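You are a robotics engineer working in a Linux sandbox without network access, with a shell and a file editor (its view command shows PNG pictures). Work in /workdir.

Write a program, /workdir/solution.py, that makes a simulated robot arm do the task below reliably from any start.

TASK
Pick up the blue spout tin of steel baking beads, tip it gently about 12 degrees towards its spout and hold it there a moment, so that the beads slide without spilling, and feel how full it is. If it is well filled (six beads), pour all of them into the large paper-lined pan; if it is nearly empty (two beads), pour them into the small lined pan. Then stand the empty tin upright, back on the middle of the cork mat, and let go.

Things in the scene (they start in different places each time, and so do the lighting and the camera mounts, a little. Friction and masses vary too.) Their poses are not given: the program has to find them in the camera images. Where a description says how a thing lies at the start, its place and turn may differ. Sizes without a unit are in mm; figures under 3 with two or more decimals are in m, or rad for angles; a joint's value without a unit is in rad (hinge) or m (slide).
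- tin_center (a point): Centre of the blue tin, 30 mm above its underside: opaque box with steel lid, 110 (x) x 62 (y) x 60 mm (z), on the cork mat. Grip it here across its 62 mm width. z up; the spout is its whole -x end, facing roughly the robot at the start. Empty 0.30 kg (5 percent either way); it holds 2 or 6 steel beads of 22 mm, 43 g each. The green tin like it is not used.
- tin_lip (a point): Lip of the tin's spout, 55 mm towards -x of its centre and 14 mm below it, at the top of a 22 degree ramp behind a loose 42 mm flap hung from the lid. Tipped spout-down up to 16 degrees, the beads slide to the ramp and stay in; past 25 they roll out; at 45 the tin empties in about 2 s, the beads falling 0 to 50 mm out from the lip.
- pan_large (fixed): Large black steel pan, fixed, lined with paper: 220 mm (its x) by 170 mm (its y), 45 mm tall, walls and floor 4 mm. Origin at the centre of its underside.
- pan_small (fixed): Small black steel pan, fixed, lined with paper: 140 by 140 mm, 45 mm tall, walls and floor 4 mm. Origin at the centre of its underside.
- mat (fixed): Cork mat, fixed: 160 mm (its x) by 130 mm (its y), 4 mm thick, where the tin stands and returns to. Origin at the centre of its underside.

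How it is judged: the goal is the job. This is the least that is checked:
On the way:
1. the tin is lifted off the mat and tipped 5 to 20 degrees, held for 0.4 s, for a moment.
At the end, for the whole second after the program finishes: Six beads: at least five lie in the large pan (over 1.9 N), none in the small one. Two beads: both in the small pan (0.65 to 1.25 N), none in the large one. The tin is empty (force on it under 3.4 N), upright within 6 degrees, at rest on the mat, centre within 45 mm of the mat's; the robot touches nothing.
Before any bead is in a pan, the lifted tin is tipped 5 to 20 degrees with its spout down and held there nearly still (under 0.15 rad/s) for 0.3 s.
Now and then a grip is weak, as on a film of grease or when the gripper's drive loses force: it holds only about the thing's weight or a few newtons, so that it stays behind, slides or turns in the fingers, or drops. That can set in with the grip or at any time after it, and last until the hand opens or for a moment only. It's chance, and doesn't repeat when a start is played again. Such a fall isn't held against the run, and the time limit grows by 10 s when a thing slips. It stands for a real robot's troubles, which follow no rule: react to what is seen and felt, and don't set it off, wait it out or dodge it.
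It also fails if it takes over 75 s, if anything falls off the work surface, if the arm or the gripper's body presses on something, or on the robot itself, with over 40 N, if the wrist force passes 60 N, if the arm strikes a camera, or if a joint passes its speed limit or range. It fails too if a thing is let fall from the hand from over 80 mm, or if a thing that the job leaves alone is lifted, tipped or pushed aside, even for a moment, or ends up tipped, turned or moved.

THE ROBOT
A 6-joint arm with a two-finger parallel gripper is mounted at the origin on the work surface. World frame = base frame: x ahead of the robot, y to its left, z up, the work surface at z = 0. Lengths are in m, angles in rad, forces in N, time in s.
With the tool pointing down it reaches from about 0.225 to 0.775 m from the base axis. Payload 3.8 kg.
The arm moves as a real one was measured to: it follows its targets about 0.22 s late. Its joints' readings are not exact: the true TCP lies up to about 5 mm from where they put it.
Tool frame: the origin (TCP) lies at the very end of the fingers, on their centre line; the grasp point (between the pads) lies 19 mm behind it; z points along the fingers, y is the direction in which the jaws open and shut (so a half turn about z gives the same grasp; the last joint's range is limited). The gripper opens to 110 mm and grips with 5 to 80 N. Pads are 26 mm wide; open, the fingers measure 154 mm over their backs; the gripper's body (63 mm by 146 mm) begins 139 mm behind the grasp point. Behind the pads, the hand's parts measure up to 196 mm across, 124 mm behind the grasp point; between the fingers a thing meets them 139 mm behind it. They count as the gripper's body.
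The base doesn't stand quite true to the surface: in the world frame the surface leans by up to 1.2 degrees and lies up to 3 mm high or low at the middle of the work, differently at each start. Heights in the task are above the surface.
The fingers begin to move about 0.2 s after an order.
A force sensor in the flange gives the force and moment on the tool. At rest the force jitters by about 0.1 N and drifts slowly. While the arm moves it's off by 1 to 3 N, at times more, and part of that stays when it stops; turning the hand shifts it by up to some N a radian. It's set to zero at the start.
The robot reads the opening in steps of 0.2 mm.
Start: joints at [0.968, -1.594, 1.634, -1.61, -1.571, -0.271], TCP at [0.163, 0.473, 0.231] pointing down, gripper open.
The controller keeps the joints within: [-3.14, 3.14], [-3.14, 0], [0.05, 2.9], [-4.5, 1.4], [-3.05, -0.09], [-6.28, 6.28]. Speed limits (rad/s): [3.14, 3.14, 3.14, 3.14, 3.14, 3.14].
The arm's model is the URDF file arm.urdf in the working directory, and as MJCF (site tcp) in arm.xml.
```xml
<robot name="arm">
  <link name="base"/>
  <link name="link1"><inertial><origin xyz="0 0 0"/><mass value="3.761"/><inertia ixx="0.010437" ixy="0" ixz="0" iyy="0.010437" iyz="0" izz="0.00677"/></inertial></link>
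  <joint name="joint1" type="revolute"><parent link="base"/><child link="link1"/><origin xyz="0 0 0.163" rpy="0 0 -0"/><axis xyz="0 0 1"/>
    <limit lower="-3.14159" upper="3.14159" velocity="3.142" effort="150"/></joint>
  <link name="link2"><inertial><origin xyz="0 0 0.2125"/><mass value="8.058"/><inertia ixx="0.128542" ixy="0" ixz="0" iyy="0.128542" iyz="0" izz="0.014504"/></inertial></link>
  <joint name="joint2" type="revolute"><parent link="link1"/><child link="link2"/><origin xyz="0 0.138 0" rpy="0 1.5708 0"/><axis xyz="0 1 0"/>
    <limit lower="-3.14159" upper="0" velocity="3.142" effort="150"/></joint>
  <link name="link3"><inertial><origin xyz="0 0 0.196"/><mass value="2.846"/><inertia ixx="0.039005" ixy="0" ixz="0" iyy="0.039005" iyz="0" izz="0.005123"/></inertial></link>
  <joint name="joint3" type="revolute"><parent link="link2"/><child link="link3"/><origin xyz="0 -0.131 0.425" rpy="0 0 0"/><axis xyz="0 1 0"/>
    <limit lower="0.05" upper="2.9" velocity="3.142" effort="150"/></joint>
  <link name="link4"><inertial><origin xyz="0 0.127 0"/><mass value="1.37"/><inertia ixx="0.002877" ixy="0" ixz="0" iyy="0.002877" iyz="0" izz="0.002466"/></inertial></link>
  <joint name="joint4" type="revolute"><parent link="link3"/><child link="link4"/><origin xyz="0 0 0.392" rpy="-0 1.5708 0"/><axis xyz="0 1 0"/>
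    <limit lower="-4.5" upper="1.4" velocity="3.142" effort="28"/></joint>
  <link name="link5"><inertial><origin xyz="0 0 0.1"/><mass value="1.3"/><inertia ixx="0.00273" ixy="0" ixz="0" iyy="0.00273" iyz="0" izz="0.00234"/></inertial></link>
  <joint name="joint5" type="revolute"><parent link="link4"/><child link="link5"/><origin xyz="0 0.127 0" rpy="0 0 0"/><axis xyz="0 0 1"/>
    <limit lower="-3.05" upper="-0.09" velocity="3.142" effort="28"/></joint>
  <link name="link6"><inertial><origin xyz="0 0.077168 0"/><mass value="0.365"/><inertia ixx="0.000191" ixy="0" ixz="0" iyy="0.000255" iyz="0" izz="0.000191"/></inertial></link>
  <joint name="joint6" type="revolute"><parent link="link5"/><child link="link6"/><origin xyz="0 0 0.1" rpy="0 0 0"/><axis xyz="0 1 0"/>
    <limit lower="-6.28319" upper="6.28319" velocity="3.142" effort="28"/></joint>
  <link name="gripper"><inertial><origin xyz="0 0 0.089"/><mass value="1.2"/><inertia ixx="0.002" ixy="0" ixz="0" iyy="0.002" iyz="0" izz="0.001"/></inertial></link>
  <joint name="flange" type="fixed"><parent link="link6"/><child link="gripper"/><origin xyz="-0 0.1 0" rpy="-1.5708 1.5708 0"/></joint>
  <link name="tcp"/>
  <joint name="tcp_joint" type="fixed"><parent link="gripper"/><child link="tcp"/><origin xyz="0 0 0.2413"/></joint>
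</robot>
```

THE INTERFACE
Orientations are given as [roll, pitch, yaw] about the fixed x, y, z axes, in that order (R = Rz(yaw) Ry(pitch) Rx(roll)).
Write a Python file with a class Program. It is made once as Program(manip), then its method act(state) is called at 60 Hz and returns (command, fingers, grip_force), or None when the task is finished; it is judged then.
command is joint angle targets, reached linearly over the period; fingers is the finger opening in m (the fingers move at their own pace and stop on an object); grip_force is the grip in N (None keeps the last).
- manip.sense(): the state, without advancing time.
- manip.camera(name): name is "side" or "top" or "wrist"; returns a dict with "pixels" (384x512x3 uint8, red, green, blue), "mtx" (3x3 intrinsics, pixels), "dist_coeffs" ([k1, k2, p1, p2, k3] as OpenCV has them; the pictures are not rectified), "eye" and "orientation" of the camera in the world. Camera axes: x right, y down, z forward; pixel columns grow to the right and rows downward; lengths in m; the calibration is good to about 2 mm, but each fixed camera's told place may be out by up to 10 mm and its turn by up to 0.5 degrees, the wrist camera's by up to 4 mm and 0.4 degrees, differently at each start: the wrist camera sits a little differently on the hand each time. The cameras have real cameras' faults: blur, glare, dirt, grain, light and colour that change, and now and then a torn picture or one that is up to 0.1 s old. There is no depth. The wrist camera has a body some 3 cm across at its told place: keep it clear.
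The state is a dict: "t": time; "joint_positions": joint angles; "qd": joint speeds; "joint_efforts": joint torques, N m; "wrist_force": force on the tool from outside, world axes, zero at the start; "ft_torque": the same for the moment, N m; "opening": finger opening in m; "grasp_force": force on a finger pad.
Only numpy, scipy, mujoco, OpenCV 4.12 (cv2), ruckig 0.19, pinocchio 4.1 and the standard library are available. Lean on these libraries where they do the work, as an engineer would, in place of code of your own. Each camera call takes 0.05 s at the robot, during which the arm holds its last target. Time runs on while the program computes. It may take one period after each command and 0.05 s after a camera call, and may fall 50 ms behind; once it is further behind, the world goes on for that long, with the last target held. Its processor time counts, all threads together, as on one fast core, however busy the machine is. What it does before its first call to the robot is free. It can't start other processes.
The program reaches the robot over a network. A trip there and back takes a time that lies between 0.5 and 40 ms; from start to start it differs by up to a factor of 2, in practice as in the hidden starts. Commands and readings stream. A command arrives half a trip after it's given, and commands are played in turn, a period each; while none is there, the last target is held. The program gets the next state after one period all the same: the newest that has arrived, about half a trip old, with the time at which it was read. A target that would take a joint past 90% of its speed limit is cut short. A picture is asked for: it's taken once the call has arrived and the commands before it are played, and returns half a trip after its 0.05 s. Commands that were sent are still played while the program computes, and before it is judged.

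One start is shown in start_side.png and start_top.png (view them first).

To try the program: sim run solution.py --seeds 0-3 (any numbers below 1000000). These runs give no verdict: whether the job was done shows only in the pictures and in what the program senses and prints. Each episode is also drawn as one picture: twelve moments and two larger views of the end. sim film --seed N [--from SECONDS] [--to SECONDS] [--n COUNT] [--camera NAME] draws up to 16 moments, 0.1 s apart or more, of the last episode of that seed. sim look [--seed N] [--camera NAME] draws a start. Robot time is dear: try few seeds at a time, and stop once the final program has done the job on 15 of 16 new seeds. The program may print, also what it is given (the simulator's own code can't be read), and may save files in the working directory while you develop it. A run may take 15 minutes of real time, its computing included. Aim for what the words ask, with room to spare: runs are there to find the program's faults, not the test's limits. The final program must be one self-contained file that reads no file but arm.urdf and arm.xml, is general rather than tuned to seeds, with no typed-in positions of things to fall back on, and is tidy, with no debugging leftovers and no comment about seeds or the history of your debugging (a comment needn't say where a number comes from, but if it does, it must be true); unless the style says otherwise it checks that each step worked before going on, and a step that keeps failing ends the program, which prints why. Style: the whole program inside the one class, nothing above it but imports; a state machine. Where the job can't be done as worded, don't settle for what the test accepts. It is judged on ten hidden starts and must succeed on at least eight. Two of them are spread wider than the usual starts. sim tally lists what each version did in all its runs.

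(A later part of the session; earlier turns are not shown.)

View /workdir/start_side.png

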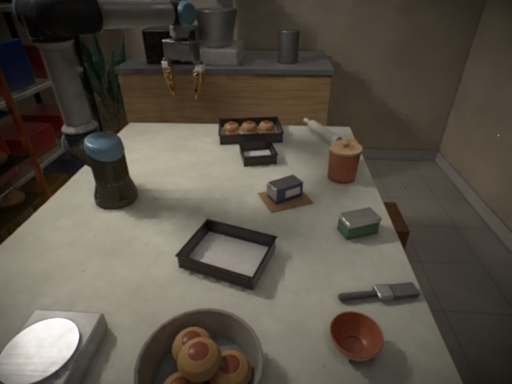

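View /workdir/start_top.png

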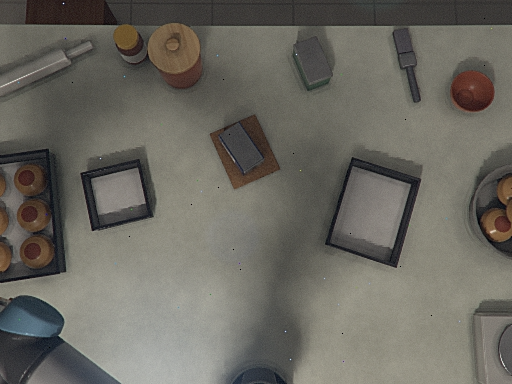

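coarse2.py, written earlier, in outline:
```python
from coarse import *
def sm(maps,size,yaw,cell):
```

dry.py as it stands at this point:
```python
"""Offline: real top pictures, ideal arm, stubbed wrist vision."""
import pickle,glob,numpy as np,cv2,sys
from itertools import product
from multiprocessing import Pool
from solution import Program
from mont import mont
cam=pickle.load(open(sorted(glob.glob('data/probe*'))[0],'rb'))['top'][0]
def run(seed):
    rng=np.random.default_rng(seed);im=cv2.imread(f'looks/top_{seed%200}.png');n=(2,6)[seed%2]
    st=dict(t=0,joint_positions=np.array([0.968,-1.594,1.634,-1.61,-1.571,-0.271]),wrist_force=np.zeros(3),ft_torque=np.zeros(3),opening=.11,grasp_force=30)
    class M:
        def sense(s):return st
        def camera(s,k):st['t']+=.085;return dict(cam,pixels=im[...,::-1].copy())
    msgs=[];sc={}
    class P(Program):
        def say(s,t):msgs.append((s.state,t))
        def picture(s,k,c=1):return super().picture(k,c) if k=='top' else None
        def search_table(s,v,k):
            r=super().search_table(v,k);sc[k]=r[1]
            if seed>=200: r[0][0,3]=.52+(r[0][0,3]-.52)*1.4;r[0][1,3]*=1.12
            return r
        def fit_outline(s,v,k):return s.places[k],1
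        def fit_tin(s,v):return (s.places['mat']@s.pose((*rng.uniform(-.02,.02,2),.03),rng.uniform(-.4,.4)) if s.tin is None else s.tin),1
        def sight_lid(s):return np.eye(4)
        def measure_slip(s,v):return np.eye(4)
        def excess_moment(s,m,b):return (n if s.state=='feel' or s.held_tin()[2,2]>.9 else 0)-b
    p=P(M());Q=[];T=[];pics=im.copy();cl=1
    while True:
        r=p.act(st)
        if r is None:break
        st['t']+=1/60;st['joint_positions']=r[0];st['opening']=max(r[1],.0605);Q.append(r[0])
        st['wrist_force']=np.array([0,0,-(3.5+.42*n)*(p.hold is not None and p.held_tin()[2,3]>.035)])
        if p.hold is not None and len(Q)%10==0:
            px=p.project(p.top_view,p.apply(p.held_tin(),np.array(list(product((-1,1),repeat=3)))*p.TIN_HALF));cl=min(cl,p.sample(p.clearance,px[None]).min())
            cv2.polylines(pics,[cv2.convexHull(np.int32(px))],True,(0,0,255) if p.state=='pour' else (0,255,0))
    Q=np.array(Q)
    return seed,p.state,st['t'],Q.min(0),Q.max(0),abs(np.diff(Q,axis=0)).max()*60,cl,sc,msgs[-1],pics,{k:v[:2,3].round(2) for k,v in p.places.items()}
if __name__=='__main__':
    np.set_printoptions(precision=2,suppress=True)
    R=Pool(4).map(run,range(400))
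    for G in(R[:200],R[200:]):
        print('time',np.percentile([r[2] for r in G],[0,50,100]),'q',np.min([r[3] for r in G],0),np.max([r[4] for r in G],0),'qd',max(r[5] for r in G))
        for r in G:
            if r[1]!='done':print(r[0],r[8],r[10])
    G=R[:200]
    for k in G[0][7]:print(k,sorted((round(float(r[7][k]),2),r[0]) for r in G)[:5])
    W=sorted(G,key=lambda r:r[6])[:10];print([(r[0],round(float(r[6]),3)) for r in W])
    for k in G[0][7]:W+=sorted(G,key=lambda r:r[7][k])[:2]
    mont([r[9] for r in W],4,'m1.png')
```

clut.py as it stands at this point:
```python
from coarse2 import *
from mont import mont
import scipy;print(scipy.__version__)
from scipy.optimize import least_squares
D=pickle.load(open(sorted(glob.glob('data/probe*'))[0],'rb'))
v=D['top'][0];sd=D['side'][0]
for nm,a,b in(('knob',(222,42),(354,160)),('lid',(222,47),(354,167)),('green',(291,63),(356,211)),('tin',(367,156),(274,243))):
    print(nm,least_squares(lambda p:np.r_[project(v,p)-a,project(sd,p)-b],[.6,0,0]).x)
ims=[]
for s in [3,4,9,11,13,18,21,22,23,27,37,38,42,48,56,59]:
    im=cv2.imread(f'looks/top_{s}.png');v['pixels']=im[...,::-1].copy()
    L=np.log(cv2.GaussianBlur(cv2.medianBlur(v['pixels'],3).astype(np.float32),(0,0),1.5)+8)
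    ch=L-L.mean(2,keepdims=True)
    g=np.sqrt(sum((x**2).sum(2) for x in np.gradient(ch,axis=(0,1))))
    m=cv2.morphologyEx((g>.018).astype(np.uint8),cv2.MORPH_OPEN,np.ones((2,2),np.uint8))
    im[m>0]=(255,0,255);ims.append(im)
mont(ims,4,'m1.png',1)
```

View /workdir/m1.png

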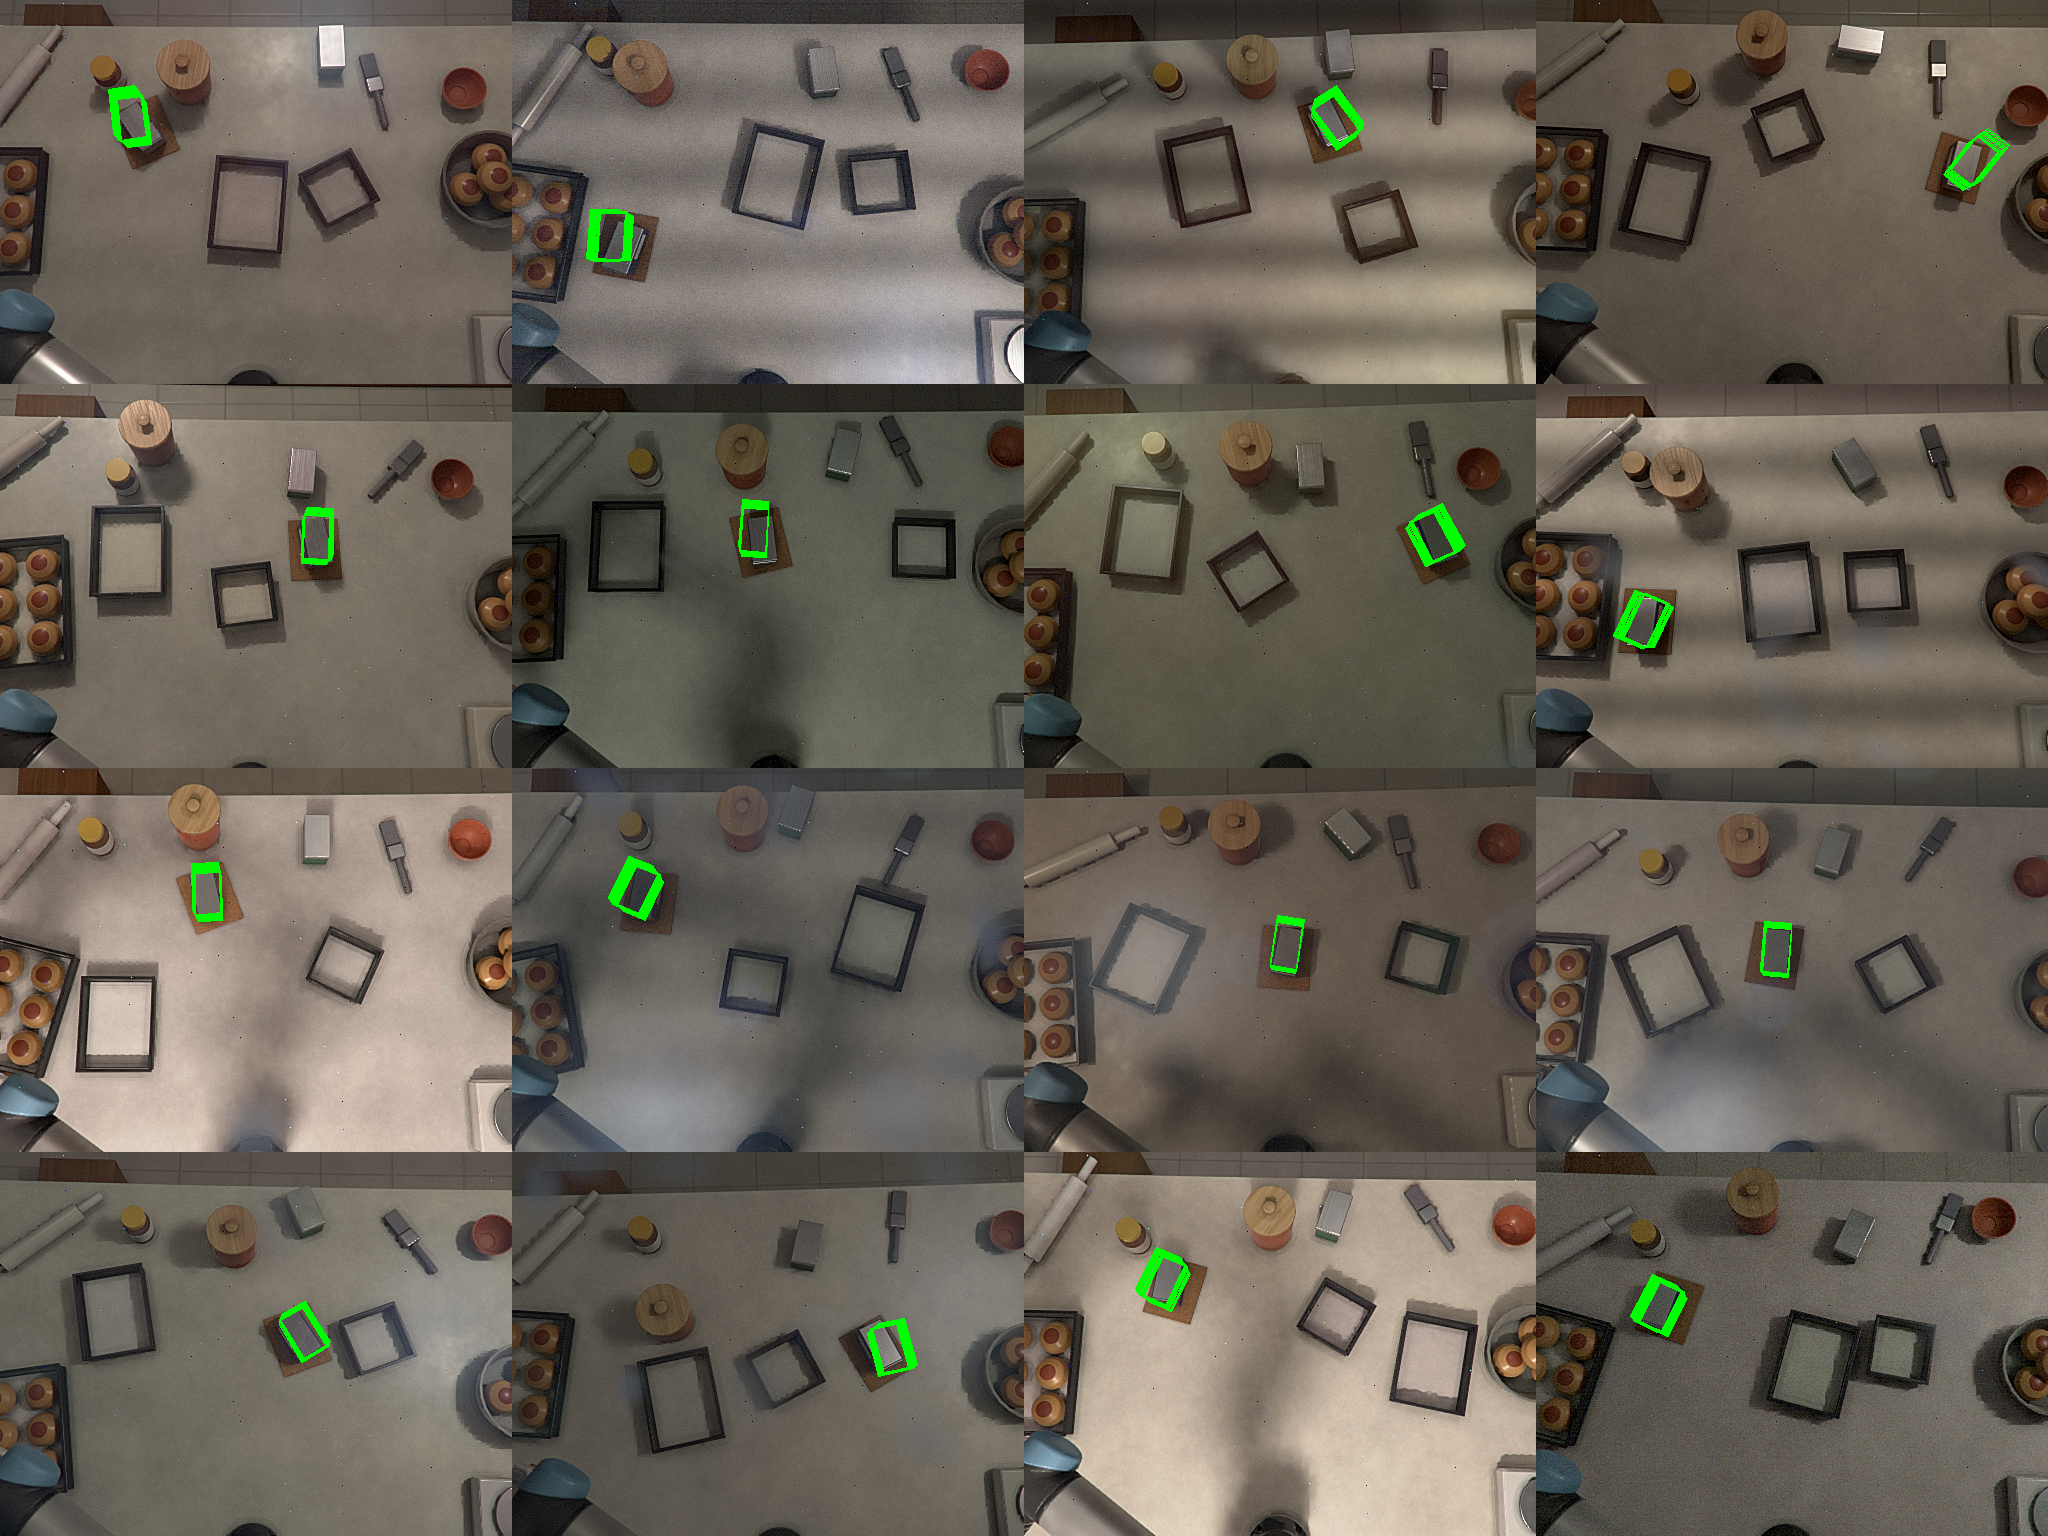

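```bash
cd /workdir; cat > t7.py <<'E'
from coarse2 import *
from multiprocessing import Pool
v=pickle.load(open(sorted(glob.glob('data/probe*'))[0],'rb'))['top'][0]
def run(s):
    cv2.setNumThreads(1)
    img=cv2.undistort(cv2.imread(f'looks/top_{s}.png')[...,::-1].copy(),v['mtx'],v['dist_coeffs']).astype(np.float32)
    dk=-np.log(cv2.GaussianBlur(img,(0,0),1.0)+8).mean(2);thin=cv2.morphologyEx(dk,cv2.MORPH_TOPHAT,np.ones((19,19),np.uint8))
    cell=.005;xs=np.arange(.15,.95,cell);ys=np.arange(-.65,.65,cell);T=plan(v,thin,xs,ys,.045);gx,gy=np.gradient(plan(v,dk,xs,ys,.045));out=[]
    for size in((.2275,.1775),(.1475,.1475)):
        size=np.array(size);S=[]
        for y in np.radians(np.arange(-90,90,5)):
            r=[]
            for cap in(1,.4):
                D=np.minimum(T/cap,1);a=sm([D]*4,size-.012,y,cell);r.append((a.mean(0)+a.min(0))/2-sm([D]*4,size-.078,y,cell).mean(0))
            c,sn=np.float32([np.cos(y),np.sin(y)]);u=c*gx+sn*gy;w=c*gy-sn*gx
            e=sm([np.clip((a-1.5*abs(b))/.04,0,1) for a,b in((-u,w),(u,w),(-w,u),(w,u))],size,y,cell).mean(0)
            S.append(r+[e,(r[1]+e)/2])
        S=np.array(S).max(0);i,j=np.unravel_index(S[0].argmax(),S[0].shape);w=np.s_[:,max(i-5,0):i+6,max(j-5,0):j+6];best=S[w].max((1,2));S[w]=-9;out.append([best,best-S.max((1,2))])
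    return out
R=np.array(Pool(4).map(run,range(200)))
for p in(0,1):
    for k in range(4):o=np.argsort(R[:,p,1,k])[:4];print(p,k,o,R[o,p,1,k].round(2),'min score',R[:,p,0,k].min().round(2))
E
OMP_NUM_THREADS=1 python3 t7.py
sed -i "s/return (n if s.state=='feel' or s.held_tin()\[2,2\]>.9 else 0)-b/return ((n if s.state=='feel' or s.held_tin()[2,2]>.9 else 0)-b)*s.held_tin()[2,0]/; s/for r in G:\$/for r in [r for r in G if r[1]!='done'][:12]:/" dry.py; OMP_NUM_THREADS=1 python3 dry.py
```

View /workdir/m1.png

```text
0 0 [125 177  59 146] [0.17 0.23 0.25 0.26] min score 0.32
0 1 [ 27 112 133  69] [0.29 0.33 0.33 0.33] min score 0.73
0 2 [125  65  82  59] [-0.04 -0.02  0.05  0.06] min score 0.55
0 3 [ 34  69 176 117] [0.25 0.25 0.27 0.27] min score 0.64
1 0 [156 193 121  65] [0.14 0.16 0.21 0.21] min score 0.48
1 1 [175  65 112 137] [0.13 0.2  0.27 0.28] min score 0.82
1 2 [110  72   0  30] [-0.   -0.    0.01  0.01] min score 0.67
1 3 [137 108  34  38] [0.21 0.23 0.24 0.24] min score 0.79
time [27.14 29.61 35.25] q [-1.49 -2.52  0.97 -3.35 -2.39 -2.47] [ 0.97 -0.86  2.48 -1.38 -0.75  1.74] qd 2.0027995912557595
time [27.57 33.3  37.24] q [-1.69 -2.83  0.59 -3.36 -2.39 -2.51] [ 1.14 -0.69  2.49 -1.23 -0.75  1.88] qd 2.0036102000619898
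large pan [(0.32, 125), (0.51, 177), (0.53, 186), (0.56, 133), (0.56, 146)]
small pan [(0.48, 193), (0.5, 156), (0.56, 144), (0.59, 151), (0.6, 115)]
mat [(0.72, 18), (0.77, 65), (0.77, 139), (0.78, 88), (0.78, 190)]
[(41, 0.0), (53, 0.001), (151, 0.002), (54, 0.01), (80, 0.011), (76, 0.014), (110, 0.014), (129, 0.015), (82, 0.016), (47, 0.021)]
```

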